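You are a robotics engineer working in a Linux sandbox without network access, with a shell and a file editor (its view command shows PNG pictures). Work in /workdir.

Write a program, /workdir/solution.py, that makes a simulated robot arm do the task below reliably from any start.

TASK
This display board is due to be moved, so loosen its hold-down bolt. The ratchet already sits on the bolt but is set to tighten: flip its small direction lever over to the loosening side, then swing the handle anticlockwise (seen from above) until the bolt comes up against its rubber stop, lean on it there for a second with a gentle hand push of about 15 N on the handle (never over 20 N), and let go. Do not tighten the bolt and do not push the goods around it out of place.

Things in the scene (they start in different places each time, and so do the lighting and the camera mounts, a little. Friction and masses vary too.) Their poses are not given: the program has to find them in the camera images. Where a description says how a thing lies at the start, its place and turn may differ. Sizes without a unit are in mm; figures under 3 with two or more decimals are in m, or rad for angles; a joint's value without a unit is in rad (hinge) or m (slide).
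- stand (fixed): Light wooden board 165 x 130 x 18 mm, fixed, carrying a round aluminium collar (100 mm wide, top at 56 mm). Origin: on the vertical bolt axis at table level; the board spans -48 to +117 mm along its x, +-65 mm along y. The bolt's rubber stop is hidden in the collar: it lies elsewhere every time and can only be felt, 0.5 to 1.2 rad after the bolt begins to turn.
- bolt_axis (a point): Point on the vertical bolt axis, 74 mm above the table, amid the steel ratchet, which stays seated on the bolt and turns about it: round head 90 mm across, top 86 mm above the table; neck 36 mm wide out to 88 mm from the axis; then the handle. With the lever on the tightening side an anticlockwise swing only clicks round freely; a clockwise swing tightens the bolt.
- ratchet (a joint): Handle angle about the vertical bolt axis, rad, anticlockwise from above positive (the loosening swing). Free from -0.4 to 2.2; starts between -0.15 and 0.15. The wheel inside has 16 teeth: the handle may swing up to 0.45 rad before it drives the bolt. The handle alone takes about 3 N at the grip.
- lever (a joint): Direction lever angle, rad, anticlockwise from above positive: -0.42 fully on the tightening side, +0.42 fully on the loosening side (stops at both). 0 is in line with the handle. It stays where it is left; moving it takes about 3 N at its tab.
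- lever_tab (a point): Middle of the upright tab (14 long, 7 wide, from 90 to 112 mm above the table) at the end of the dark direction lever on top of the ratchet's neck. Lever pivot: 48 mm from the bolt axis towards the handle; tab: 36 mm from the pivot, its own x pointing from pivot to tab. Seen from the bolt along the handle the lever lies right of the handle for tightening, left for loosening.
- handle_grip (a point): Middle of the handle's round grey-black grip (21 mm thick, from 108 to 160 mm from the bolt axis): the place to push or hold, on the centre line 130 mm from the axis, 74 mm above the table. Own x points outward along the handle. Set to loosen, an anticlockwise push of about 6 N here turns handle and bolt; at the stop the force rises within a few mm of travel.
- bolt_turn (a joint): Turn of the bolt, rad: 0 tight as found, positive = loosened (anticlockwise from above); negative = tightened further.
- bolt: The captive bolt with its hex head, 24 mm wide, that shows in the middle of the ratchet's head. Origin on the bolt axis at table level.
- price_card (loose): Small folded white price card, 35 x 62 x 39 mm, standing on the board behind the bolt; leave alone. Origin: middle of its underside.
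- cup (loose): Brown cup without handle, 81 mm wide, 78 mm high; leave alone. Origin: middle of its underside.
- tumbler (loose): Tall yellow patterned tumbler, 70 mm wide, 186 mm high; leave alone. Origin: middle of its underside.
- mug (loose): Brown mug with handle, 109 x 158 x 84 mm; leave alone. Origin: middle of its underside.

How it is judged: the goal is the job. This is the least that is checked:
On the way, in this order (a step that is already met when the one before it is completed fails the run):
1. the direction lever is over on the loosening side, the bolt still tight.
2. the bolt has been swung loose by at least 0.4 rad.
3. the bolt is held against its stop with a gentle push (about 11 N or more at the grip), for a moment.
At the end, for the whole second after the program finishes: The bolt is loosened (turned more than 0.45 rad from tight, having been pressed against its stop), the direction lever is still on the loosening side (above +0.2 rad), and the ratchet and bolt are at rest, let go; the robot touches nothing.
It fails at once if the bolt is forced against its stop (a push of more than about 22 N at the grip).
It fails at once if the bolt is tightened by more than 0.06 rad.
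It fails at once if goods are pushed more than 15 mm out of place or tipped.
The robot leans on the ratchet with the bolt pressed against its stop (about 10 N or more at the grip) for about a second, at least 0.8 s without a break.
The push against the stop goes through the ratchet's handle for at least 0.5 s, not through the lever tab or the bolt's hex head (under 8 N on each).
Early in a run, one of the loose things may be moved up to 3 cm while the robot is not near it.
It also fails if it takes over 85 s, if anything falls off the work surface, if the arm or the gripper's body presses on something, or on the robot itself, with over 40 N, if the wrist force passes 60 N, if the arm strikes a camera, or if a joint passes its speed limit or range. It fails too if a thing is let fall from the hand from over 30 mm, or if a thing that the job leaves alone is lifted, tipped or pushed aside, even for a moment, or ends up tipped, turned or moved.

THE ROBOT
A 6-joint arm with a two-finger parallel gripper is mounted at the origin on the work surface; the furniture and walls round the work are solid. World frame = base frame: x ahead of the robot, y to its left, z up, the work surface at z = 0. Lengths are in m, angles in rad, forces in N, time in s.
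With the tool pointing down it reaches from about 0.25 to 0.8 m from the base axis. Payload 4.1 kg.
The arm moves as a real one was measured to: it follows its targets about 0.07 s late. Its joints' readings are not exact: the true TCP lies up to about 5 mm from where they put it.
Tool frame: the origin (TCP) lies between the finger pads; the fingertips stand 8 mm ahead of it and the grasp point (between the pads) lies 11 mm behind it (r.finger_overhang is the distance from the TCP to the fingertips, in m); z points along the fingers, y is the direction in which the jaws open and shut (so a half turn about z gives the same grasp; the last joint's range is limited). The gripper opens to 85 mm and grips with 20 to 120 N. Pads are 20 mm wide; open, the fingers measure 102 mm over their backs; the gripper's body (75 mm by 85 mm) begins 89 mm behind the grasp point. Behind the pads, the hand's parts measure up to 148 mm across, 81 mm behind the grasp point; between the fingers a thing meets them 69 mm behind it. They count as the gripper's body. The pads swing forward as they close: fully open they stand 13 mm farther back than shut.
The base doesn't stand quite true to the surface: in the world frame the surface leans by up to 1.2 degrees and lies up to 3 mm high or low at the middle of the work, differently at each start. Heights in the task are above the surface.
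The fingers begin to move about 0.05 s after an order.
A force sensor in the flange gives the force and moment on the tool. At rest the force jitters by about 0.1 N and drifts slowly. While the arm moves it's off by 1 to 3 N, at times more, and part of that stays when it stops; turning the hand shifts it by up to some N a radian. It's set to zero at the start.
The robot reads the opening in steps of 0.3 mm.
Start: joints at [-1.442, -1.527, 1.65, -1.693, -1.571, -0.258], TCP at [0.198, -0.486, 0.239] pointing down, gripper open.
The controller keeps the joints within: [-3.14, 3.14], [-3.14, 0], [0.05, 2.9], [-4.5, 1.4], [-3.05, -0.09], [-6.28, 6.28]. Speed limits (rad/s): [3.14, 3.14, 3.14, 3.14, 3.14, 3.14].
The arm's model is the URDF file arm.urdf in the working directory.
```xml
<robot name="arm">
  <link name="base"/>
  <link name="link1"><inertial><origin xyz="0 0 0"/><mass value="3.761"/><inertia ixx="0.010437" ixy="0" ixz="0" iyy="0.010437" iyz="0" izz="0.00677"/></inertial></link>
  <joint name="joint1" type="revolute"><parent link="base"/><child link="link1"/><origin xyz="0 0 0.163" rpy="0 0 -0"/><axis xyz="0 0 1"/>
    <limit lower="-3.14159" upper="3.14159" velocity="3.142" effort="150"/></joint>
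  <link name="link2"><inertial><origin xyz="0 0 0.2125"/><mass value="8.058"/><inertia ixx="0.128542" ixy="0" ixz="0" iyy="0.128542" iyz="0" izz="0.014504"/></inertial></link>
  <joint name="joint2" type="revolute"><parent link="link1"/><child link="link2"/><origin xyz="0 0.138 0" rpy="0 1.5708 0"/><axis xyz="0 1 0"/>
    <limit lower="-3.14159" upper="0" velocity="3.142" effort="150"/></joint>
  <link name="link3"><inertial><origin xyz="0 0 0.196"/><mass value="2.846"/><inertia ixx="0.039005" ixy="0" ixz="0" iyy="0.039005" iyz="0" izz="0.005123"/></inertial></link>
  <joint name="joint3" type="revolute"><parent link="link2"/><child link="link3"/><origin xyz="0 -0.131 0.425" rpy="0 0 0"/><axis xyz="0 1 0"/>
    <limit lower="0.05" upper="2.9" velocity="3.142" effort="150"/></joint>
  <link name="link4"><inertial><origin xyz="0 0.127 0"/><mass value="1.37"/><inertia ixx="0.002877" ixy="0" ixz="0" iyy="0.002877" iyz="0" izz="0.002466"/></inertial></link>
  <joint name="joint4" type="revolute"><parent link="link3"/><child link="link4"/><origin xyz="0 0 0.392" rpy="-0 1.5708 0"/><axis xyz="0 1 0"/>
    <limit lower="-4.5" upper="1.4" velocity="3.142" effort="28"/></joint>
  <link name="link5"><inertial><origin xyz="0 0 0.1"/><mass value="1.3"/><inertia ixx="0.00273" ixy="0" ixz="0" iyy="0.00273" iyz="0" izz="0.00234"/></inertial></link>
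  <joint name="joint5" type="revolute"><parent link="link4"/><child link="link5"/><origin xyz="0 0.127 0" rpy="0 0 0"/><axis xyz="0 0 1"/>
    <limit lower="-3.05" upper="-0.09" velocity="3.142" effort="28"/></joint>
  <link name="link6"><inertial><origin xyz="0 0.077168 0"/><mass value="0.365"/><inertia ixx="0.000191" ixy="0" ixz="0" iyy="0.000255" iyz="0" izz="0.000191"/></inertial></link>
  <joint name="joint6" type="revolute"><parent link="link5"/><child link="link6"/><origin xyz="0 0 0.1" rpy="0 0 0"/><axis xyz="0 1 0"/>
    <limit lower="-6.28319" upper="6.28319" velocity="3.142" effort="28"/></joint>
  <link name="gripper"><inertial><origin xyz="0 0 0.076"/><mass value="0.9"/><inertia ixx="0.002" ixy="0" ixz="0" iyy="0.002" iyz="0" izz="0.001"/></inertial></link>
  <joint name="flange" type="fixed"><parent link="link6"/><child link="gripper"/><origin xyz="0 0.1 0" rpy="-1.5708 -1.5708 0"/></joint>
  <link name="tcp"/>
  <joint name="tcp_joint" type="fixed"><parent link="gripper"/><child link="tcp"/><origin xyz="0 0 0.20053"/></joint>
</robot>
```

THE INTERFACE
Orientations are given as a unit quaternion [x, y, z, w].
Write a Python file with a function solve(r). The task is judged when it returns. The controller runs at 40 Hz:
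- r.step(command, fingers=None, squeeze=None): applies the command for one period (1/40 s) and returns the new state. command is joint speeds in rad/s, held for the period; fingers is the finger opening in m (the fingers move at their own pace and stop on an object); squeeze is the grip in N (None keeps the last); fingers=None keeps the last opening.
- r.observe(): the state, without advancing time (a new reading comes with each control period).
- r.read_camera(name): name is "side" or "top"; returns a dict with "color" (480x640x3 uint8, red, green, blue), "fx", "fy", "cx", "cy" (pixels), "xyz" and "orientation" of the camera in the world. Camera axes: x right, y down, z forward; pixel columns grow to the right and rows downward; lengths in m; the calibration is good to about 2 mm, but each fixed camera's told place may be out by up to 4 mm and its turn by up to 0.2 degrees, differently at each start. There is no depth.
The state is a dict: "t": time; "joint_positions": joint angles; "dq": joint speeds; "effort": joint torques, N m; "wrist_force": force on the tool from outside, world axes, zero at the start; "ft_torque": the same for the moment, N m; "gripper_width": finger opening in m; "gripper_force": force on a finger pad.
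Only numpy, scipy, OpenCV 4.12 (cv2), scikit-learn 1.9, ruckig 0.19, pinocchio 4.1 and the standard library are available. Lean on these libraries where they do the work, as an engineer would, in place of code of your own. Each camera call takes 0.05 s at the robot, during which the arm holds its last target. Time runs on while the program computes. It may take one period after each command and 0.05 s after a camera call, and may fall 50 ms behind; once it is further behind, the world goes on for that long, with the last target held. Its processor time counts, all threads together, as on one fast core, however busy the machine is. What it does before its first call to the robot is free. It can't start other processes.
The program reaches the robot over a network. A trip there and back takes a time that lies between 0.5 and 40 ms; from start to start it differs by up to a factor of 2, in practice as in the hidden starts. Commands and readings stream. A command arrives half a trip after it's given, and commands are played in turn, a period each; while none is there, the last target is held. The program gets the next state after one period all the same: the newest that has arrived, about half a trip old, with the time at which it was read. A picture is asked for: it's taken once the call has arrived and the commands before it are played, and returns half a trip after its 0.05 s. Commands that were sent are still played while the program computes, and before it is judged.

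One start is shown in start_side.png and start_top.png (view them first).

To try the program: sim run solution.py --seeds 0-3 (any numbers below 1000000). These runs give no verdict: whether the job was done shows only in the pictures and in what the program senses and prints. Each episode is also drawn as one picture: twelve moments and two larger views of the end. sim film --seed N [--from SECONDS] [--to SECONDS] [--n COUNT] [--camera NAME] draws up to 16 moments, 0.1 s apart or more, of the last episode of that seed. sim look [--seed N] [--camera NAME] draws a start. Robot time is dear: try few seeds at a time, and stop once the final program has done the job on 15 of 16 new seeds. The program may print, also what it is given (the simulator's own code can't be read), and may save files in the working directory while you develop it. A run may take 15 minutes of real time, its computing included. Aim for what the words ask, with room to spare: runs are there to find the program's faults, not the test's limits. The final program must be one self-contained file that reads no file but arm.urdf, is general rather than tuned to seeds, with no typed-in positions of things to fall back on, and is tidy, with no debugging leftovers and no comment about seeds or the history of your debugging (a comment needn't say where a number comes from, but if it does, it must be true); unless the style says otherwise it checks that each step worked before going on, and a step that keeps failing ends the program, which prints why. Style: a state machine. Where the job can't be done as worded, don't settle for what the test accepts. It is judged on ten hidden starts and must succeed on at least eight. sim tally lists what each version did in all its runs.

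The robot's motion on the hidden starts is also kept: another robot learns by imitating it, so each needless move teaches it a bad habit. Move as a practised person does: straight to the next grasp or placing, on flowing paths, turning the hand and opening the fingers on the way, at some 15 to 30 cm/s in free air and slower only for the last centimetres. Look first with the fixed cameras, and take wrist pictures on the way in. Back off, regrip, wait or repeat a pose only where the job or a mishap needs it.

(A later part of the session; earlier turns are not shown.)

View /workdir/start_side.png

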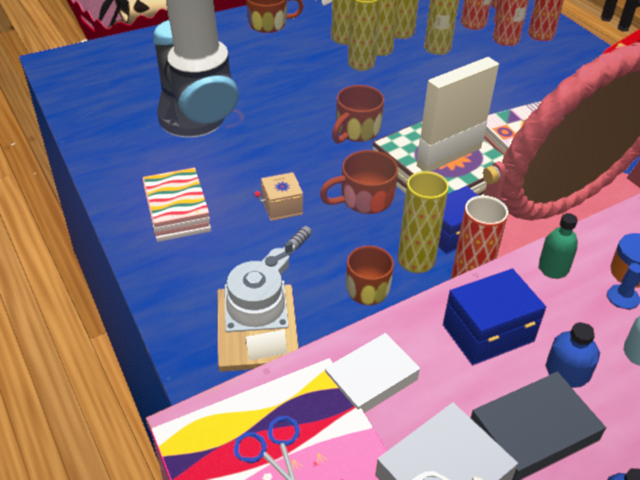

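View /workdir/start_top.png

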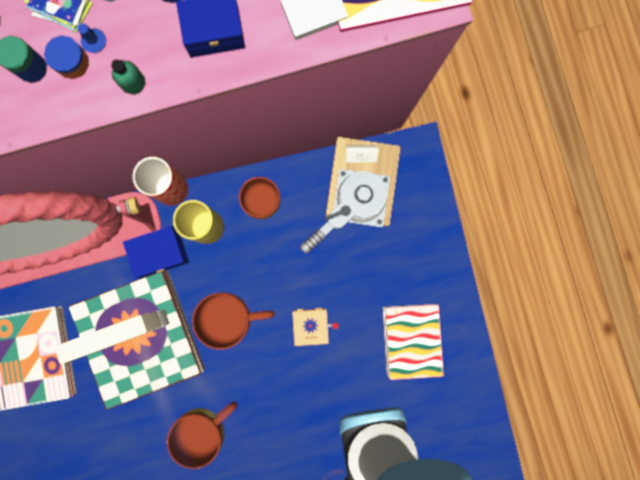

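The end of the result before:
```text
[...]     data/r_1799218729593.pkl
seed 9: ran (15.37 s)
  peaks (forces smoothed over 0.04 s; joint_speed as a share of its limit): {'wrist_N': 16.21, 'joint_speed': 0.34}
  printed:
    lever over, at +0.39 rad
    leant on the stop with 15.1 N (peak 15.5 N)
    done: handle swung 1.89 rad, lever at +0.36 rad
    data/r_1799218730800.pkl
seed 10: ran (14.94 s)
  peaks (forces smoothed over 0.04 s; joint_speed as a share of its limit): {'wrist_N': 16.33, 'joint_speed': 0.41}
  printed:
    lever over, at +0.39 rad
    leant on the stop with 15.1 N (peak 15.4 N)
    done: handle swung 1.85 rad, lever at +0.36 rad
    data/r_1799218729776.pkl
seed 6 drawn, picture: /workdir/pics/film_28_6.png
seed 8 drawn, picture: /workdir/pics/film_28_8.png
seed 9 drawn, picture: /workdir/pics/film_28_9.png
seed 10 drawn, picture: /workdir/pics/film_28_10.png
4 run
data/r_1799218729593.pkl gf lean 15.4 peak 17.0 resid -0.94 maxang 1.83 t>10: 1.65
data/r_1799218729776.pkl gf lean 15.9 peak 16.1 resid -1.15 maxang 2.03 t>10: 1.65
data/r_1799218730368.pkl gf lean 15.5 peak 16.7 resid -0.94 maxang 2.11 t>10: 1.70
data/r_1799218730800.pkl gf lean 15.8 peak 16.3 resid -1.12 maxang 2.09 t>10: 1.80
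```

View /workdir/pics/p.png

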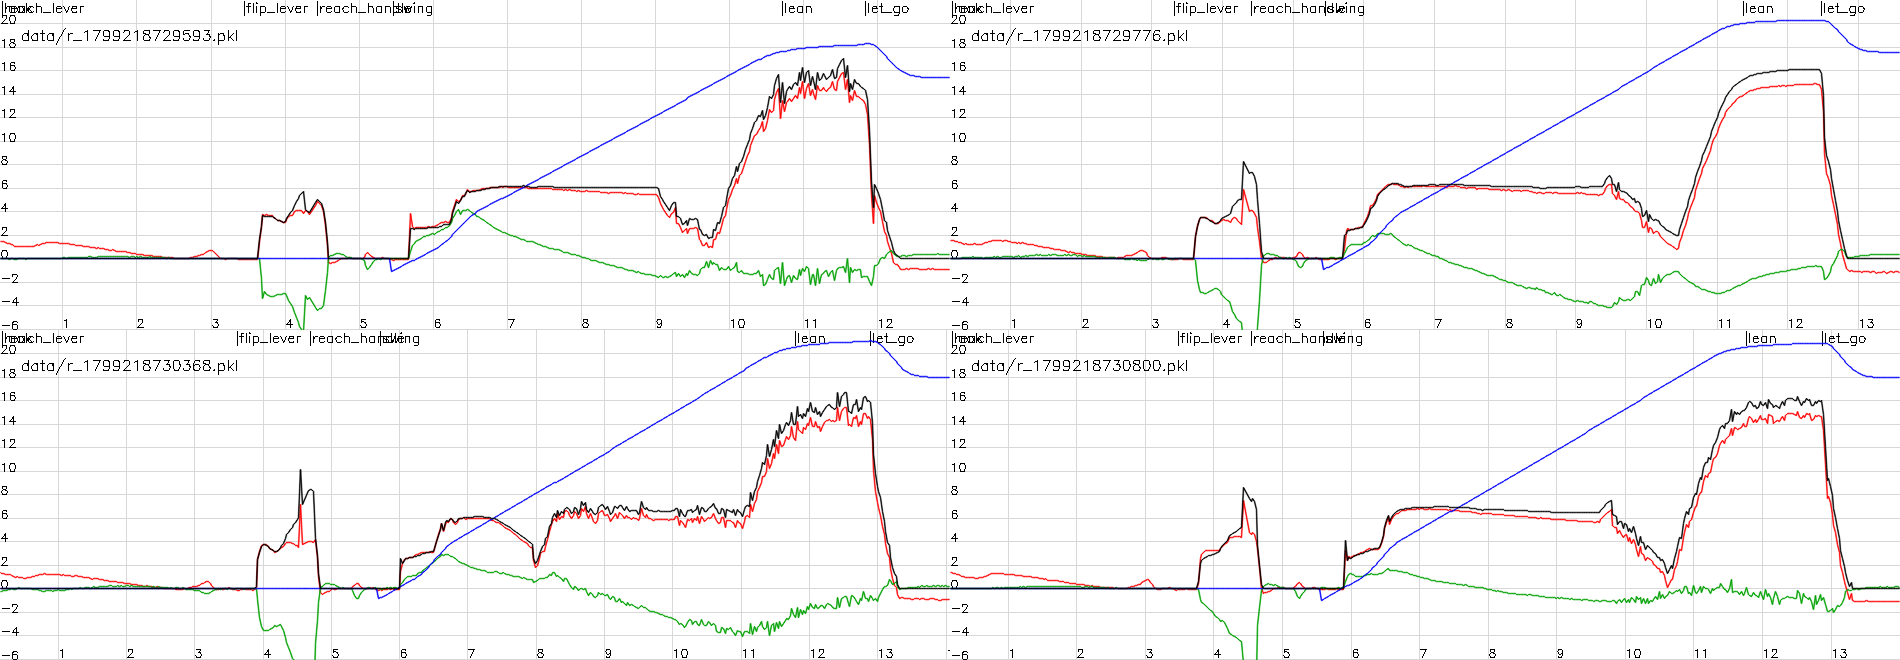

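```bash
cd /workdir; python - <<'E'
import sys;sys.path.insert(0,'dev')
from plot import *
for f in sorted(glob.glob('data/r_*.pkl'))[-4:]:
    log,pics,marks,R,t,P,Pc,Fo=load(f);m=dict(marks);M=np.array([s['ft_torque'] for c,s in log])
    g=lambda k:np.cross(A.pose_at(log[k][1]['joint_positions']).rotation[:,2],-UP)
    i=m['swing'];dM=M[-2:].mean(0)-np.median(M[i-7:i],0);dg=g(-1)-g(i)
    S=find_ratchet(Picture(pics[0][2]),Picture(pics[1][2]))[1]
    print('W',dM@dg/(dg@dg),'from start',M[i]@g(i)/(g(i)@g(i)),'handle moved in flip',read_angles(Picture(pics[2][2]),S)[0]-read_angles(Picture(pics[1][2]),S)[0])
s=open('solution.py').read()
def rep(a,b):
    global s
    assert a in s,a
    s=s.replace(a,b)
rep('''MAX_JOINT_SPEED =''','''WEIGHT_MOMENT = 1.5                          # N m at the wrist from the hand, were it level
MAX_JOINT_SPEED =''')
rep('''        self.wrenches.append(np.r_[self.state["wrist_force"], self.state["ft_torque"]])
''','''        own_moment = WEIGHT_MOMENT * np.cross(UP, rotation[:, 2])
        self.wrenches.append(np.r_[self.state["wrist_force"], self.state["ft_torque"] - own_moment])
''')
a=s.index("        v = (arm.target - arm.tip) @ forward - self.TAB_V");b=s.index("        arm.speed = 0.0\n        lever")
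s=s[:a]+'''        end = arm.tip @ forward + 2 * self.TAB_V + 0.001
        while (left := end - arm.target @ forward) > 0.0002 and arm.push @ forward < TAB_FORCE_LIMIT:
            speed = min(PUSH_SPEED, np.sqrt(0.2 * left))
            yielding = -0.0012 * (arm.push @ outward)
            arm.step(arm.target + (speed * forward + yielding * outward) * DT)
'''+s[b:]
rep("arm, forward = self.arm, self.ratchet.forward","arm, forward, outward = self.arm, self.ratchet.forward, self.ratchet.outward")
rep("push it along its arc to the end of its throw","push it through its throw, yielding to its arc")
rep("np.array([0.010, 0.0, 0.003])","np.array([0.010, 0.0, 0.002])")
open('solution.py','w').write(s)
E
cat solution.py dev/wrap.py > dev/t.py; sim run dev/t.py --seeds 6,10,11,12;python dev/sw.py 4
```

View /workdir/pics/p.png

```text
W 1.6301328857495163 from start 1.7389338033287205 handle moved in flip 0.009999999999999787
W 1.767322791724601 from start 1.8966269710821073 handle moved in flip 0.0
W 1.3996242556893914 from start 1.6466692695974463 handle moved in flip 0.040000000000000036
W 1.6298541781457307 from start 1.639487409648312 handle moved in flip 0.009999999999999787
seed 6: ran (15.47 s)
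  peaks (forces smoothed over 0.04 s; joint_speed as a share of its limit): {'wrist_N': 14.97, 'joint_speed': 0.47}
  printed:
    lever over, at +0.42 rad
    leant on the stop with 15.1 N (peak 15.3 N)
    done: handle swung 1.88 rad, lever at +0.33 rad
    data/r_1799218799060.pkl
seed 10: ran (14.94 s)
  peaks (forces smoothed over 0.04 s; joint_speed as a share of its limit): {'wrist_N': 15.34, 'joint_speed': 0.41}
  printed:
    lever over, at +0.39 rad
    leant on the stop with 15.1 N (peak 15.4 N)
    done: handle swung 1.84 rad, lever at +0.36 rad
    data/r_1799218797801.pkl
seed 11: ran (24.35 s)
  peaks (forces smoothed over 0.04 s; joint_speed as a share of its limit): {'wrist_N': 15.41, 'joint_speed': 0.36}
  printed:
    lever over, at +0.36 rad
    leant on the stop with 15.0 N (peak 15.3 N)
    CHECK: the lever is at +0.24 rad and the handle has swung 1.69 rad; trying again
    leant on the stop with 15.0 N (peak 15.4 N)
    done: handle swung 1.69 rad, lever at +0.30 rad
    data/r_1799218810283.pkl
seed 12: ran (13.62 s)
  peaks (forces smoothed over 0.04 s; joint_speed as a share of its limit): {'wrist_N': 15.29, 'joint_speed': 0.47}
  printed:
    lever over, at +0.42 rad
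    leant on the stop with 14.9 N (peak 15.6 N)
    done: handle swung 1.37 rad, lever at +0.36 rad
    data/r_1799218796254.pkl
seed 6 drawn, picture: /workdir/pics/film_32_6.png
seed 10 drawn, picture: /workdir/pics/film_32_10.png
seed 11 drawn, picture: /workdir/pics/film_32_11.png
seed 12 drawn, picture: /workdir/pics/film_32_12.png
4 run
data/r_1799218796254.pkl gf lean 14.8 peak 15.5 resid -0.57 maxang 1.56 t>10: 1.75
data/r_1799218797801.pkl gf lean 14.9 peak 15.1 resid -1.17 maxang 2.01 t>10: 1.55
data/r_1799218799060.pkl gf lean 14.7 peak 14.9 resid -0.96 maxang 2.07 t>10: 1.65
data/r_1799218810283.pkl gf lean 14.6 peak 15.4 resid 0.04 maxang 1.93 t>10: 3.43
```

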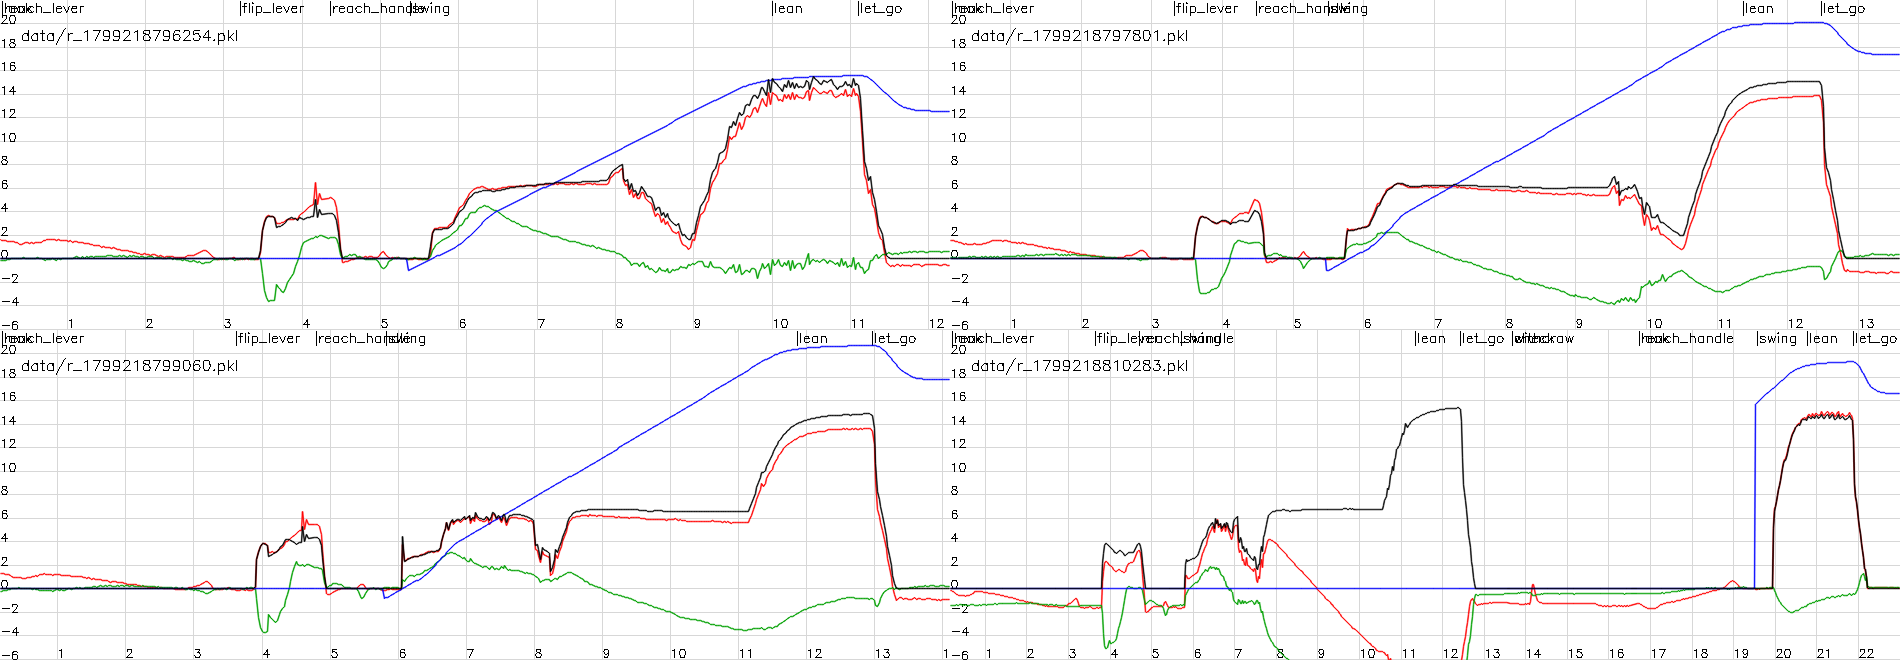

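```bash
cd /workdir; cat > dev/lev.py <<'E'
import sys;sys.path.insert(0,'dev')
from plot import *
import solution as so
T=[];D=[]
for f in sorted(glob.glob('data/r_*.pkl'))[-16:]:
    log,pics,marks,R,t,P,Pc,Fo=load(f);S=find_ratchet(Picture(pics[0][2]),Picture(pics[1][2]))[1]
    for n,i,c in pics:
        if n!='side' or (i>1 and 'check' not in [m for m,k in marks if k==i]):continue
        d=Pc[i-1]-R.origin;ah=np.arctan2(d[1],d[0])%(2*np.pi)+.25 if i>1 else R.angle
        D.append((Picture(c),replace(S,angle=ah),i>1))
for pz,lz in((.0885,.0885),(.0875,.0885),(.0885,.0875),(.0885,.090),(.090,.0885),(.0895,.090),(.0875,.0875)):
    so.PIVOT_EDGES[...,2]=pz
    for e in so.LEVER_EDGES:e[...,2]=lz
    o=np.array([read_angles(p,s)[1] for p,s,e in D]);e=np.array([d[2] for d in D])
    print(pz,lz,'start',o[~e].mean().round(2),o[~e].std().round(3),'end',o[e].round(2))
c=pics[3][2];p=Picture(c)
for c in (pics[2][2],pics[3][2],pics[4][2]):
    p=Picture(c);q=(R.origin+[0,-.02,.09]-p.position)@p.axes;u,v=(q[:2]/q[2]*p.focal+p.centre).astype(int)
    T.append(cv2.resize(c['color'][v-60:v+60,u-60:u+60,::-1],(640,640),interpolation=cv2.INTER_CUBIC))
cv2.imwrite('pics/c.png',np.hstack(T))
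top=Picture(pics[4][2]);Rt=refine(top,replace(R,origin=R.origin*[1,1,0],angle=R.angle+1.69))[0];print('top',Rt.angle-R.angle,read_angles(top,Rt))
top=Picture(pics[0][2]);Rt=refine(top,replace(R,origin=R.origin*[1,1,0]))[0];print('top',read_angles(top,Rt))
E
python dev/lev.py
```

View /workdir/pics/c.png

```text
0.0885 0.0885 start -0.34 0.037 end [0.36 0.33 0.36 0.33 0.3  0.33 0.36 0.36 0.33 0.36 0.39 0.36 0.33 0.24
 0.21]
0.0875 0.0885 start -0.35 0.044 end [0.42 0.39 0.42 0.39 0.39 0.39 0.39 0.42 0.39 0.42 0.39 0.42 0.39 0.3
 0.27]
0.0885 0.0875 start -0.3 0.039 end [0.33 0.3  0.33 0.3  0.3  0.3  0.3  0.33 0.3  0.3  0.36 0.33 0.27 0.24
 0.18]
0.0885 0.09 start -0.39 0.028 end [0.45 0.39 0.42 0.39 0.39 0.39 0.42 0.42 0.39 0.42 0.42 0.42 0.39 0.3
 0.3 ]
0.09 0.0885 start -0.28 0.04 end [0.27 0.24 0.27 0.24 0.24 0.27 0.24 0.27 0.27 0.27 0.33 0.27 0.27 0.15
 0.12]
0.0895 0.09 start -0.35 0.038 end [0.36 0.33 0.36 0.33 0.33 0.36 0.36 0.36 0.36 0.36 0.39 0.39 0.36 0.24
 0.27]
0.0875 0.0875 start -0.32 0.045 end [0.39 0.33 0.39 0.36 0.33 0.36 0.36 0.39 0.33 0.36 0.36 0.39 0.36 0.33
 0.3 ]
top 1.685803091071743 (np.float64(4.259180483560512), np.float64(0.42000000000000004))
top (np.float64(2.594236270107245), np.float64(-0.42))
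```

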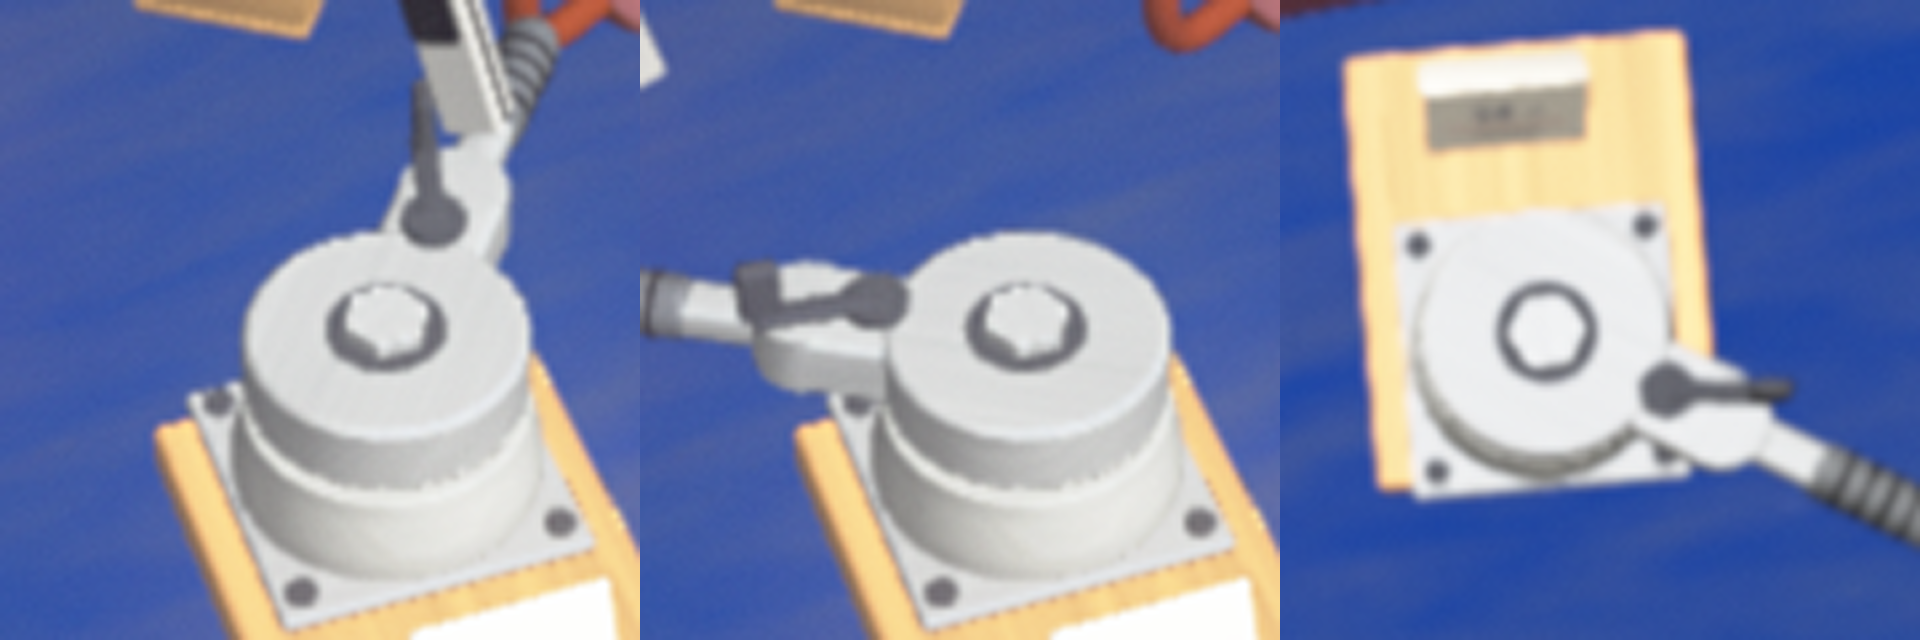

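```bash
cd /workdir; python - <<'E'
s=open('solution.py').read()
def rep(a,b):
    global s
    assert a in s,a
    s=s.replace(a,b)
rep("PIVOT_U, PIVOT_RADIUS, LEVER_Z = 0.048, 0.010, 0.0885","PIVOT_U, PIVOT_RADIUS, PIVOT_Z = 0.048, 0.010, 0.088")
rep("LEVER_LENGTH, LEVER_THROW = 0.036, 0.42","LEVER_LENGTH, LEVER_THROW, LEVER_Z = 0.036, 0.42, 0.090")
rep("PIVOT_RADIUS, LEVER_Z, False","PIVOT_RADIUS, PIVOT_Z, False")
rep("LEVER_OVER = 0.25 ","LEVER_OVER = 0.2  ")
rep("WEIGHT_MOMENT = 1.5 ","WEIGHT_MOMENT = 1.65")
rep("2 * self.TAB_V + 0.001","2 * self.TAB_V + 0.002")
open('solution.py','w').write(s)
E
sed -n '1,75p;190,520p' solution.py; python - <<'E'
import sys;sys.path.insert(0,'dev')
from plot import *
f=sorted(glob.glob('data/r_*.pkl'))[-3]
log,pics,marks,R,t,P,Pc,Fo=load(f)
v=np.r_[0,np.linalg.norm(np.diff(P,axis=0),axis=1)/DT]*100
a=panel(t,[v,P[:,2]*100],0,32,4,marks)
im=np.full((600,1900,3),255,np.uint8);L=(P-R.origin)@np.array([R.outward,R.forward,UP]).T*1000;k=dict(marks)['swing']+20
for off,(i,j) in((300,(1,0)),(1200,(1,2))):
    for p in L[:k]: cv2.circle(im,(int(off+p[i]*4),int(800-p[j]*4)),2,(0,0,255),-1)
cv2.rectangle(im,(300-42,800-640),(300+42,800-352),(0,0,0));cv2.rectangle(im,(300-83,800-352),(300-35,800-296),(255,0,0));cv2.circle(im,(1200,800-296),42,(0,0,0));cv2.rectangle(im,(1200-83,800-448),(1200-35,800-360),(255,0,0))
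cv2.imwrite('pics/p.png',np.vstack([a,im]))
E
```

View /workdir/pics/p.png

```text
"""Loosen the display board's hold-down bolt with the ratchet that sits on it.

The shut fingers serve as one fingertip: they push the direction lever over, move
out behind the grip and push the handle round until the stop is felt. Sideways
forces are taken from the wrist moment, which is far steadier than the wrist force.

Ratchet frame: origin on the bolt axis at table level, u out along the handle,
v anticlockwise, z up. Units are m, rad, N and s.
"""
from collections import Counter
from dataclasses import dataclass, replace
from enum import Enum, auto

import cv2
import numpy as np
import pinocchio as pin
import ruckig
from scipy.interpolate import BSpline
from scipy.optimize import minimize
from scipy.spatial.transform import Rotation

DT = 1 / 40
UP = np.array([0.0, 0.0, 1.0])

# The ratchet
HEAD_RADIUS, HEAD_TOP = 0.045, 0.086
RING_INNER, RING_OUTER = 0.013, 0.018        # dark ring round the hex head
NECK_RADIUS, NECK_END = 0.018, 0.088
PIVOT_U, PIVOT_RADIUS, PIVOT_Z = 0.048, 0.010, 0.088
LEVER_LENGTH, LEVER_THROW, LEVER_Z = 0.036, 0.42, 0.090
TAB_HALF_LENGTH, TAB_HALF_WIDTH = 0.007, 0.0035
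GRIP_U, GRIP_RADIUS, GRIP_Z = 0.130, 0.0105, 0.074
MOST_SWING = 2.35                            # lowest start to the end of the handle's range
LEAST_SWING = 0.45
LEVER_OVER = 0.2                             # lever angle that counts as set to loosen

# The hand
HAND_TILT = 0.26                             # into the swing, away from tall goods behind it
PAD_LEAD = 0.013                             # fingertip middle to where the tilted pads touch
PADS_HALF_THICKNESS = 0.0085
MOMENT_ARM = 0.29                            # wrist moment per newton at the fingertips
WEIGHT_MOMENT = 1.65                         # N m at the wrist from the hand, were it level
MAX_JOINT_SPEED = 2.5

# Seeing
MIN_CONTRAST = 20.0                          # grey levels across the model's edges

# Moving
LEVER_TIP_Z, HANDLE_TIP_Z = 0.101, 0.067     # fingertip heights for the two pushes
CLEAR_Z = 0.14                               # fingertip height clear of the ratchet
GAP = 0.012                                  # left for errors of place when coming down
FREE_SPEED, NEAR_SPEED, PUSH_SPEED, RELEASE_SPEED = 0.28, 0.16, 0.045, 0.09
BUMP_FORCE, TOUCH_FORCE, TAB_FORCE_LIMIT = 8.0, 1.0, 7.0
LEAN_FORCE, LEAN_BAND, LEAN_TIME = 15.5, 1.3, 1.1
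MAX_TRIES = 3


class Mishap(Exception):
    """A step went wrong in a way that a fresh look and another try may cure."""


class Failure(Exception):
    """The job cannot be finished."""


def heading(angle):
    return np.array([np.cos(angle), np.sin(angle), 0.0])


@dataclass(frozen=True)
class Ratchet:
    origin: np.ndarray
    angle: float        # of the handle, in the world

    @property
def find_ratchet(top, side):
    """The ratchet's pose, and its pose as the side camera alone sees it."""
    turns = np.arange(0, 2 * np.pi, 0.04)
    guess = best_of(top, [Ratchet(origin, a) for origin in ring_candidates(top) for a in turns])
    from_top, top_contrast = refine(top, guess)
    shifts = np.arange(-0.021, 0.022, 0.002)
    guess = best_of(side, [replace(from_top, origin=from_top.origin + [dx, dy, 0])
                           for dx in shifts for dy in shifts])
    from_side, side_contrast = refine(side, guess)
    if min(top_contrast, side_contrast) < MIN_CONTRAST:
        raise Mishap("the ratchet does not show in both cameras")
    origin = triangulate([(top, from_top), (side, from_side)])
    return Ratchet(origin, from_top.angle), from_side


def read_angles(picture, ratchet):
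    """Handle angle and lever angle, given the ratchet's place and rough handle angle."""
    turned = [replace(ratchet, angle=ratchet.angle + d) for d in np.arange(-0.35, 0.35, 0.01)]
    ratchet = best_of(picture, turned, PIVOT_EDGES)
    scores = [picture.contrast([ratchet], edges)[0] for edges in LEVER_EDGES]
    if max(scores) < MIN_CONTRAST:
        raise Mishap("the lever does not show in the picture")
    return ratchet.angle, LEVER_ANGLES[int(np.argmax(scores))]


# ---------------------------------------------------------------- moving

class Arm:
    """Streams fingertip poses to the robot and reports the force that the fingers exert."""

    def __init__(self, robot):
        self.model = pin.buildModelFromUrdf("arm.urdf")
        tcp = self.model.frames[self.model.getFrameId("tcp")]
        ahead = tcp.placement * pin.SE3(np.eye(3), robot.finger_overhang * UP)
        self.frame = self.model.addFrame(pin.Frame("tip", tcp.parentJoint, ahead, pin.FrameType.OP_FRAME))
        self.data = self.model.createData()
        self.robot = robot
        self.state = robot.observe()
        self.q = np.array(self.state["joint_positions"])
        pose = self.pose_at(self.q)
        self.target, self.rotation = pose.translation.copy(), pose.rotation.copy()
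        self.speed = 0.0
        self.wrenches, self.zero = [np.zeros(6)], np.zeros(6)

    def pose_at(self, q):
        pin.framesForwardKinematics(self.model, self.data, q)
        return self.data.oMf[self.frame].copy()

    @property
    def tip(self):
        return self.pose_at(np.array(self.state["joint_positions"])).translation.copy()

    @property
    def push(self):
        """Force of the fingertips on what they touch, in world axes."""
        force, moment = np.split(self.zero - self.wrenches[-1], 2)
        along = self.rotation[:, 2]
        return np.cross(moment, along) / MOMENT_ARM + (force @ along) * along

    def tare(self):
        self.zero = np.median(self.wrenches[-7:], axis=0)

    def step(self, target, rotation=None):
        """Send the fingertips to a pose within one control period."""
        rotation = self.rotation if rotation is None else rotation
        q = self.q
        for _ in range(3):
            pose = self.pose_at(q)
            error = np.r_[target - pose.translation, pin.log3(rotation @ pose.rotation.T)]
            jacobian = pin.computeFrameJacobian(self.model, self.data, q, self.frame,
                                                pin.LOCAL_WORLD_ALIGNED)
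            q = q + np.linalg.solve(jacobian, error)
        speeds = (q - self.q) / DT
        if np.abs(speeds).max() > MAX_JOINT_SPEED:
            raise Failure("the path cannot be followed within the joint speed limits")
        self.state = self.robot.step(speeds, fingers=0.0)
        self.speed = np.linalg.norm(target - self.target) / DT
        self.q, self.target, self.rotation = q, target, rotation
        own_moment = WEIGHT_MOMENT * np.cross(UP, rotation[:, 2])
        self.wrenches.append(np.r_[self.state["wrist_force"], self.state["ft_torque"] - own_moment])

    def glide(self, corners, speed, end_speed=0.0, rotation=None, guarded=True):
        """Move on a smooth curve that rounds off the corners and ends at the last one."""
        points = np.vstack([self.target, corners])
        degree = min(3, len(points) - 1)
        knots = np.r_[[0] * degree, np.linspace(0, 1, len(points) - degree + 1), [1] * degree]
        curve = BSpline(knots, points, degree)(np.linspace(0, 1, 400))
        lengths = np.r_[0, np.cumsum(np.linalg.norm(np.diff(curve, axis=0), axis=1))]

        request, timing = ruckig.InputParameter(1), ruckig.Trajectory(1)
        request.current_velocity, request.target_velocity = [self.speed], [end_speed]
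        request.target_position = [lengths[-1]]
        request.max_velocity, request.max_jerk = [speed], [4.0]
        request.max_acceleration, request.min_acceleration = [0.7], [-0.35]
        ruckig.Ruckig(1).calculate(request, timing)

        force_limit = BUMP_FORCE + np.linalg.norm(self.push)
        start = self.rotation
        turn = np.zeros(3) if rotation is None else pin.log3(rotation @ start.T)
        for t in np.linspace(0, timing.duration, int(np.ceil(timing.duration / DT)) + 1)[1:]:
            length = timing.at_time(t)[0][0]
            share = min(1.0, length / (0.9 * lengths[-1]))
            self.step(np.array([np.interp(length, lengths, c) for c in curve.T]),
                      pin.exp3(turn * share * share * (3 - 2 * share)) @ start)
            if guarded and np.linalg.norm(self.push) > force_limit:
                raise Mishap("the fingers met something on their way")
        self.speed = end_speed


class Stroke:
    """Carries a corner of the shut fingers round the bolt axis, against the handle's grip.

    The hand turns by only part of the swing: that keeps the same corner on the grip, and
    turning shifts the force readings. It yields along the handle and up or down, so that
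    the push stays square to the handle."""

    TURN_SHARE = 0.4
    YIELD_RATE = np.array([0.0005, 0.0, 0.0002])    # m/s per N along u, v, z
    YIELD_LIMIT = np.array([0.010, 0.0, 0.002])
    CORNER = np.array([-PADS_HALF_THICKNESS, PAD_LEAD, 0.0])
    RUNNING_FORCE = 8.0                             # up to this the bolt counts as running
    SOFTEST, ARM_STIFFNESS = 350.0, 9000.0          # N/m
    SETTLING = 0.25                                 # s

    def __init__(self, arm, ratchet):
        self.arm = arm
        self.ratchet = replace(ratchet, angle=ratchet.angle - GAP / GRIP_U)
        self.first_angle, self.first_rotation = self.ratchet.angle, arm.rotation
        self.corner = ratchet.to_world(self.CORNER) - ratchet.origin
        self.yielded = np.zeros(3)
        self.travel = 0.0
        self.places, self.forces = [], []

    def tip_target(self):
        contact = self.ratchet.to_world([GRIP_U, -GRIP_RADIUS, HANDLE_TIP_Z] + self.yielded)
        return contact - self.hand_turn() @ self.corner

    def hand_turn(self):
        return pin.exp3(self.TURN_SHARE * (self.ratchet.angle - self.first_angle) * UP)

    @property
    def force(self):
        return self.arm.push @ self.ratchet.forward

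    def press(self, top_speed):
        """Advance at top speed while the handle runs, else ease up to the leaning force,
        allowing for the stiffness just felt and for the travel the arm has yet to make."""
        force = self.force
        lag = (self.arm.target - self.arm.tip) @ self.ratchet.forward
        place = self.travel - lag
        self.places.append(place)
        self.forces.append(force)
        earlier = np.flatnonzero(np.array(self.places) < place - 0.002)
        speed = top_speed
        if force > self.RUNNING_FORCE and earlier.size:
            k = earlier[-1]
            stiffness = max(self.SOFTEST, (force - self.forces[k]) / (place - self.places[k]))
            lacking = LEAN_FORCE - force - stiffness * (lag - force / self.ARM_STIFFNESS)
            # Friction makes the ratchet stiff when the push is taken back.
            speed = lacking / (self.SETTLING * (stiffness if lacking > 0 else self.ARM_STIFFNESS))
        self.advance(min(speed, top_speed))

    def advance(self, speed):
        push = self.arm.push
        sideways = np.array([push @ self.ratchet.outward, 0.0, push[2]])
        self.yielded = np.clip(self.yielded - self.YIELD_RATE * sideways * DT,
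                               -self.YIELD_LIMIT, self.YIELD_LIMIT)
        self.travel += speed * DT
        self.ratchet = replace(self.ratchet, angle=self.first_angle + self.travel / GRIP_U)
        self.arm.step(self.tip_target(), self.hand_turn() @ self.first_rotation)


# ---------------------------------------------------------------- the job

class State(Enum):
    LOOK = auto()
    REACH_LEVER = auto()
    FLIP_LEVER = auto()
    REACH_HANDLE = auto()
    SWING = auto()
    LEAN = auto()
    LET_GO = auto()
    CHECK = auto()
    WITHDRAW = auto()
    DONE = auto()


class Job:
    """One method per state; each checks its own result and returns the next state."""

    TAB_U = PIVOT_U + LEVER_LENGTH * np.cos(LEVER_THROW)
    TAB_V = LEVER_LENGTH * np.sin(LEVER_THROW)
    TAB_REACH = TAB_HALF_WIDTH * np.cos(LEVER_THROW) + TAB_HALF_LENGTH * np.sin(LEVER_THROW)

    def __init__(self, robot):
        self.robot = robot
        self.arm = Arm(robot)
        self.home = self.arm.target
        self.ratchet = self.side_view = self.first_angle = None
        self.stroke = None

    def run(self):
        state, mishaps = State.LOOK, Counter()
        while state is not State.DONE:
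            try:
                state = getattr(self, state.name.lower())()
            except Mishap as mishap:
                mishaps[state] += 1
                if mishaps[state] == MAX_TRIES:
                    raise Failure(f"{state.name} failed {MAX_TRIES} times: {mishap}") from mishap
                print(f"{state.name}: {mishap}; trying again")
                state = State.WITHDRAW

    def picture(self, camera):
        return Picture(self.robot.read_camera(camera))

    def see_lever(self, handle_angle):
        """Update the handle angle from the side camera and return the lever angle."""
        angle, lever = read_angles(self.picture("side"), replace(self.side_view, angle=handle_angle))
        self.ratchet = replace(self.ratchet, angle=angle)
        return lever

    def hand_rotation(self):
        """Fingers down with their stiff, narrow side leading; the nearer of the two ways."""
        x = self.ratchet.forward * np.copysign(1, self.ratchet.forward @ self.arm.rotation[:, 0])
        return pin.exp3(-HAND_TILT * self.ratchet.outward) @ np.column_stack([x, np.cross(-UP, x), -UP])

    def come_down(self, end, lead_in, speed):
        """Curve down to a point and arrive there moving anticlockwise at pushing speed."""
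        foot = end - 0.008 * self.ratchet.forward
        self.arm.glide([*lead_in, foot + 0.025 * UP, foot, end], speed, PUSH_SPEED, self.hand_rotation())
        self.arm.tare()

    def from_afar(self, end):
        above = end - 0.008 * self.ratchet.forward
        above[2] = CLEAR_Z + 0.05
        return [(self.arm.target + above) / 2, above]

    def look(self):
        top, side = self.picture("top"), self.picture("side")
        self.ratchet, self.side_view = find_ratchet(top, side)
        if self.first_angle is None:
            self.first_angle = self.ratchet.angle
        _, lever = read_angles(side, self.side_view)
        return State.REACH_HANDLE if lever > LEVER_OVER else State.REACH_LEVER

    def reach_lever(self):
        v = -self.TAB_V - self.TAB_REACH - PAD_LEAD - GAP
        end = self.ratchet.to_world([self.TAB_U, v, LEVER_TIP_Z])
        self.come_down(end, self.from_afar(end), FREE_SPEED)
        return State.FLIP_LEVER

    def flip_lever(self):
        """Feel for the tab, then push it through its throw, yielding to its arc."""
        arm, forward, outward = self.arm, self.ratchet.forward, self.ratchet.outward
        start = arm.target
        while arm.push @ forward < TOUCH_FORCE:
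            if (arm.target - start) @ forward > GAP + 0.022:
                raise Mishap("the fingers missed the lever's tab")
            arm.step(arm.target + PUSH_SPEED * DT * forward)
        end = arm.tip @ forward + 2 * self.TAB_V + 0.002
        while (left := end - arm.target @ forward) > 0.0002 and arm.push @ forward < TAB_FORCE_LIMIT:
            speed = min(PUSH_SPEED, np.sqrt(0.2 * left))
            yielding = -0.0012 * (arm.push @ outward)
            arm.step(arm.target + (speed * forward + yielding * outward) * DT)
        arm.speed = 0.0
        lever = self.see_lever(self.ratchet.angle)
        if lever < LEVER_OVER:
            raise Mishap(f"the lever is at {lever:+.2f} rad, not over on the loosening side")
        print(f"lever over, at {lever:+.2f} rad")
        return State.REACH_HANDLE

    def reach_handle(self):
        end = Stroke(self.arm, self.ratchet).tip_target()
        if self.arm.target[2] > CLEAR_Z:
            self.come_down(end, self.from_afar(end), FREE_SPEED)
        else:
            off_the_tab = self.arm.target - 0.015 * self.ratchet.forward + 0.003 * UP
            beside_grip = end - 0.008 * self.ratchet.forward + 0.038 * UP
            self.come_down(end, [off_the_tab, beside_grip], NEAR_SPEED)
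        return State.SWING

    def swing(self):
        """Push the handle round until the force has risen to the leaning force."""
        self.stroke = stroke = Stroke(self.arm, self.ratchet)
        last_touch, deadline = 0.0, self.arm.state["t"] + 15.0
        while stroke.force < LEAN_FORCE - LEAN_BAND:
            if stroke.force > TOUCH_FORCE:
                last_touch = stroke.travel
            if stroke.travel - last_touch > 0.04:
                raise Mishap("the fingers are not on the handle")
            swung = stroke.ratchet.angle - self.first_angle
            if swung > MOST_SWING or self.arm.state["t"] > deadline:
                raise Mishap("no stop was felt")
            # The stop cannot come in the first part of the swing, which may go faster.
            stroke.press(np.interp(swung, [0.1, 0.18, 0.35, LEAST_SWING],
                                   [PUSH_SPEED, 2 * PUSH_SPEED, 2 * PUSH_SPEED, PUSH_SPEED]))
        if stroke.ratchet.angle - self.first_angle < LEAST_SWING:
            raise Mishap("the handle jammed before the stop could have been reached")
        return State.LEAN

    def lean(self):
        stroke, held = self.stroke, []
        deadline = self.arm.state["t"] + 5.0
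        while len(held) * DT < LEAN_TIME:
            if stroke.force < Stroke.RUNNING_FORCE:
                raise Mishap("the handle gave way under the push")
            if self.arm.state["t"] > deadline:
                raise Mishap("the push against the stop did not settle")
            stroke.press(PUSH_SPEED)
            held = held + [stroke.force] if abs(stroke.force - LEAN_FORCE) < 2 * LEAN_BAND else []
        print(f"leant on the stop with {np.mean(held):.1f} N (peak {max(stroke.forces):.1f} N)")
        return State.LET_GO

    def let_go(self):
        """Ease back until the handle no longer follows, then lift away."""
        stroke, speed = self.stroke, 0.0
        limit = stroke.travel - 0.06
        while stroke.force > 2 * TOUCH_FORCE and stroke.travel > limit:
            speed = min(RELEASE_SPEED, speed + 0.5 * DT)
            stroke.advance(-speed)
        behind = self.arm.target - 0.015 * stroke.ratchet.forward
        self.arm.glide([behind, behind + (CLEAR_Z - behind[2]) * UP], NEAR_SPEED)
        return State.CHECK

    def check(self):
        lever = self.see_lever(self.stroke.ratchet.angle + 0.1)
        swung = self.ratchet.angle - self.first_angle
        if lever < LEVER_OVER or swung < LEAST_SWING:
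            raise Mishap(f"the lever is at {lever:+.2f} rad and the handle has swung {swung:.2f} rad")
        print(f"done: handle swung {swung:.2f} rad, lever at {lever:+.2f} rad")
```

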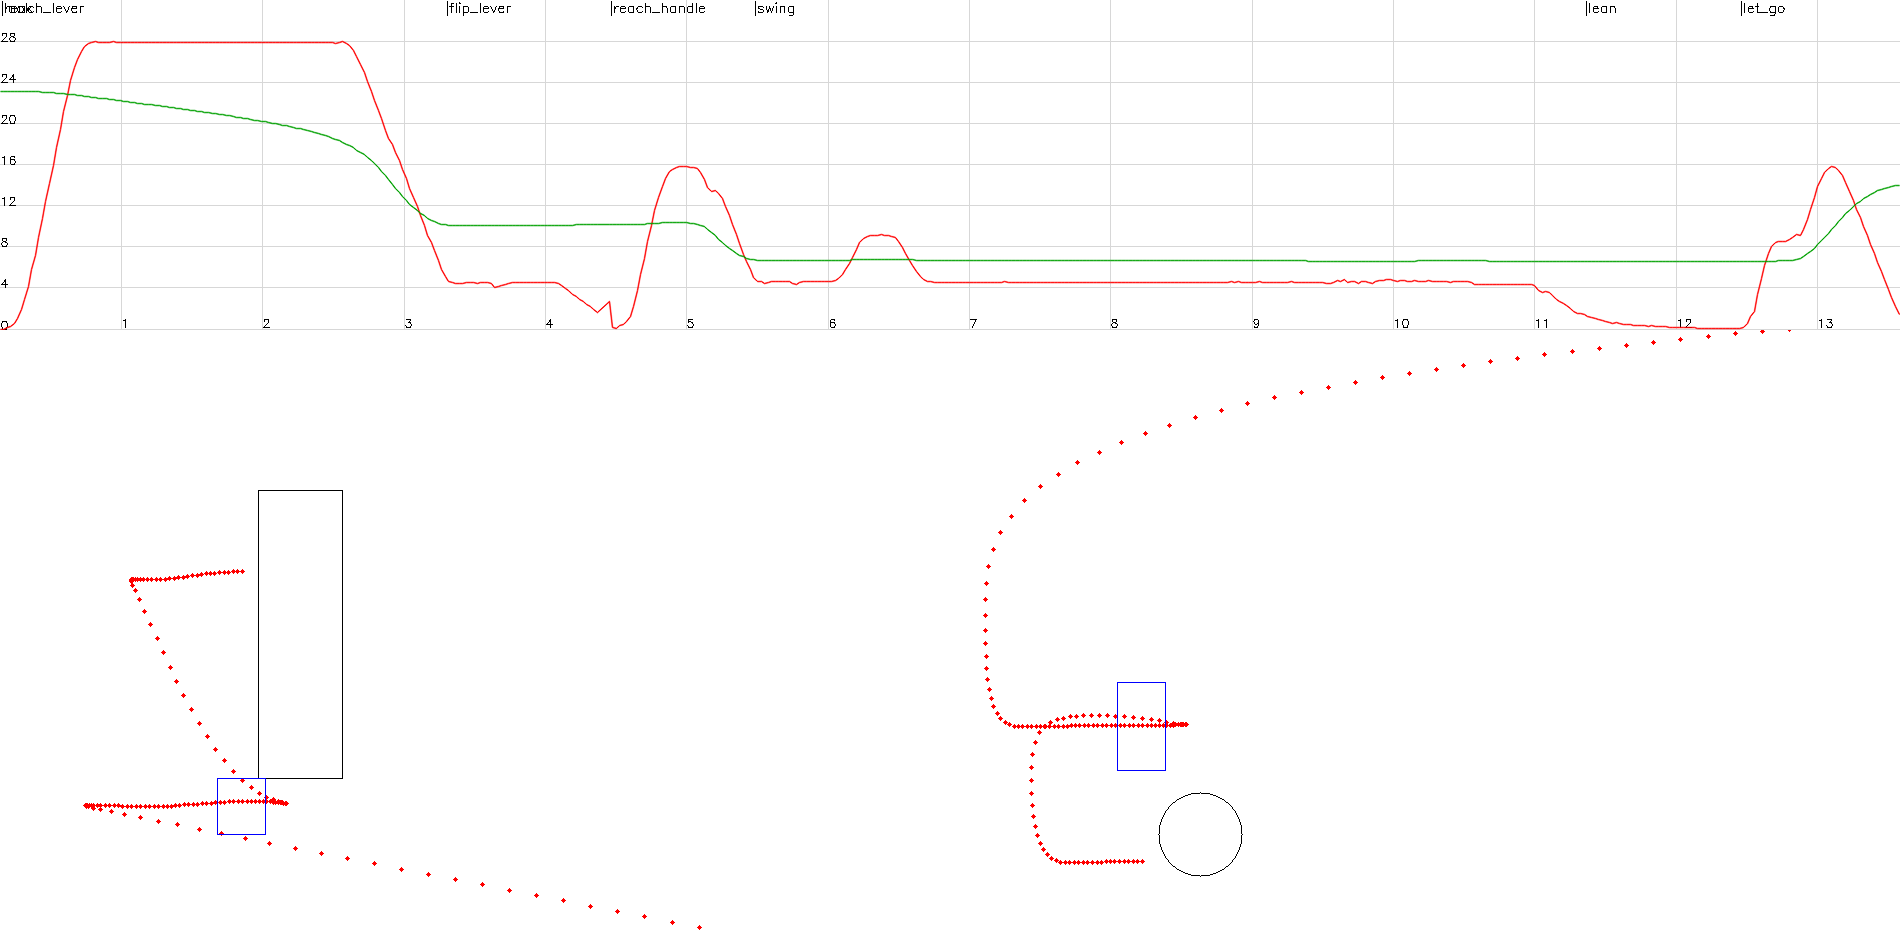

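```bash
cd /workdir; python - <<'E'
s=open('solution.py').read()
def rep(a,b):
    global s
    assert a in s,a
    s=s.replace(a,b)
a=s.index("            # The stop cannot come");b=s.index("        if stroke.ratchet.angle - self.first_angle < LEAST_SWING")
s=s[:a]+"            stroke.press()\n"+s[b:]
rep("stroke.press(PUSH_SPEED)","stroke.press()")
rep("def press(self, top_speed):","def press(self):")
rep("Advance at top speed while","Advance steadily while")
s=s.replace("top_speed","PUSH_SPEED")
rep('''                if mishaps[state] == MAX_TRIES:
''','''                if mishaps[state] == MAX_TRIES:
                    self.withdraw()
''')
rep('''        self.ratchet = self.side_view = self.first_angle = None
        self.stroke = None
''','''        self.ratchet = self.side_view = self.first_angle = self.stroke = None
''')
rep("-0.0012 * (arm.push @ outward)","-TAB_YIELD_RATE * (arm.push @ outward)")
rep("LEAN_FORCE, LEAN_BAND, LEAN_TIME =","TAB_YIELD_RATE = 0.0012                      # m/s per N along the handle\nLEAN_FORCE, LEAN_BAND, LEAN_TIME =")
rep('''    def from_afar(self, end):
''','''    def from_afar(self, end):
        """Corners that lead from a raised hand to high above a point."""
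''')
rep('''            push = arm.push * [1, 1, 0]
            behind = arm.target - 0.002 * push
''','''            behind = arm.target - 0.002 * arm.push * [1, 1, 0]
''')
rep('''            arm.glide([behind + 0.001 * UP, (behind + above) / 2, above, self.home], FREE_SPEED, guarded=False)''','''            arm.glide([behind, (behind + above) / 2, above, self.home], FREE_SPEED, guarded=False)''')
open('solution.py','w').write(s)
E
tail -25 solution.py; sim run solution.py --seeds 100-107 | grep -v drawn
```

```text
    def check(self):
        lever = self.see_lever(self.stroke.ratchet.angle + 0.1)
        swung = self.ratchet.angle - self.first_angle
        if lever < LEVER_OVER or swung < LEAST_SWING:
            raise Mishap(f"the lever is at {lever:+.2f} rad and the handle has swung {swung:.2f} rad")
        print(f"done: handle swung {swung:.2f} rad, lever at {lever:+.2f} rad")
        return State.DONE

    def withdraw(self):
        """Back off, rise and leave the cameras a free view."""
        arm = self.arm
        if np.linalg.norm(arm.target - self.home) > 0.01:
            behind = arm.target - 0.002 * arm.push * [1, 1, 0]
            above = np.r_[behind[:2], self.home[2]]
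            arm.speed = 0.0
            arm.glide([behind, (behind + above) / 2, above, self.home], FREE_SPEED, guarded=False)
            arm.tare()
        return State.LOOK


def solve(r):
    try:
        Job(r).run()
    except Failure as failure:
        print(f"giving up: {failure}")
seed 100: ran (14.64 s, 0.07 s of it while the program computed)
  peaks (forces smoothed over 0.04 s; joint_speed as a share of its limit): {'wrist_N': 15.23, 'joint_speed': 0.42}
  printed:
    lever over, at +0.36 rad
    leant on the stop with 15.0 N (peak 15.5 N)
    done: handle swung 1.53 rad, lever at +0.48 rad
seed 101: ran (14.91 s)
  peaks (forces smoothed over 0.04 s; joint_speed as a share of its limit): {'wrist_N': 16.02, 'joint_speed': 0.42}
  printed:
    lever over, at +0.39 rad
    leant on the stop with 14.9 N (peak 15.7 N)
    done: handle swung 1.63 rad, lever at +0.42 rad
seed 102: ran (16.21 s, 0.05 s of it while the program computed)
  peaks (forces smoothed over 0.04 s; joint_speed as a share of its limit): {'wrist_N': 14.83, 'joint_speed': 0.42}
  printed:
    lever over, at +0.36 rad
    leant on the stop with 14.5 N (peak 15.3 N)
    done: handle swung 1.80 rad, lever at +0.42 rad
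seed 103: ran (14.41 s)
  peaks (forces smoothed over 0.04 s; joint_speed as a share of its limit): {'wrist_N': 15.23, 'joint_speed': 0.4}
  printed:
    lever over, at +0.39 rad
    leant on the stop with 14.9 N (peak 15.7 N)
    done: handle swung 1.33 rad, lever at +0.42 rad
seed 104: ran (14.59 s)
  peaks (forces smoothed over 0.04 s; joint_speed as a share of its limit): {'wrist_N': 15.28, 'joint_speed': 0.4}
  printed:
    lever over, at +0.39 rad
    leant on the stop with 14.9 N (peak 16.0 N)
    done: handle swung 1.47 rad, lever at +0.45 rad
seed 105: ran (15.1 s)
  peaks (forces smoothed over 0.04 s; joint_speed as a share of its limit): {'wrist_N': 14.93, 'joint_speed': 0.21}
  printed:
    lever over, at +0.36 rad
    leant on the stop with 15.1 N (peak 15.4 N)
    done: handle swung 1.64 rad, lever at +0.45 rad
seed 106: ran (14.52 s)
  peaks (forces smoothed over 0.04 s; joint_speed as a share of its limit): {'wrist_N': 15.0, 'joint_speed': 0.39}
  printed:
    lever over, at +0.39 rad
    leant on the stop with 15.1 N (peak 15.4 N)
    done: handle swung 1.53 rad, lever at +0.45 rad
seed 107: ran (15.75 s)
  peaks (forces smoothed over 0.04 s; joint_speed as a share of its limit): {'wrist_N': 15.58, 'joint_speed': 0.42}
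  printed:
    lever over, at +0.39 rad
    leant on the stop with 14.9 N (peak 15.8 N)
    done: handle swung 1.99 rad, lever at +0.42 rad
8 run
```

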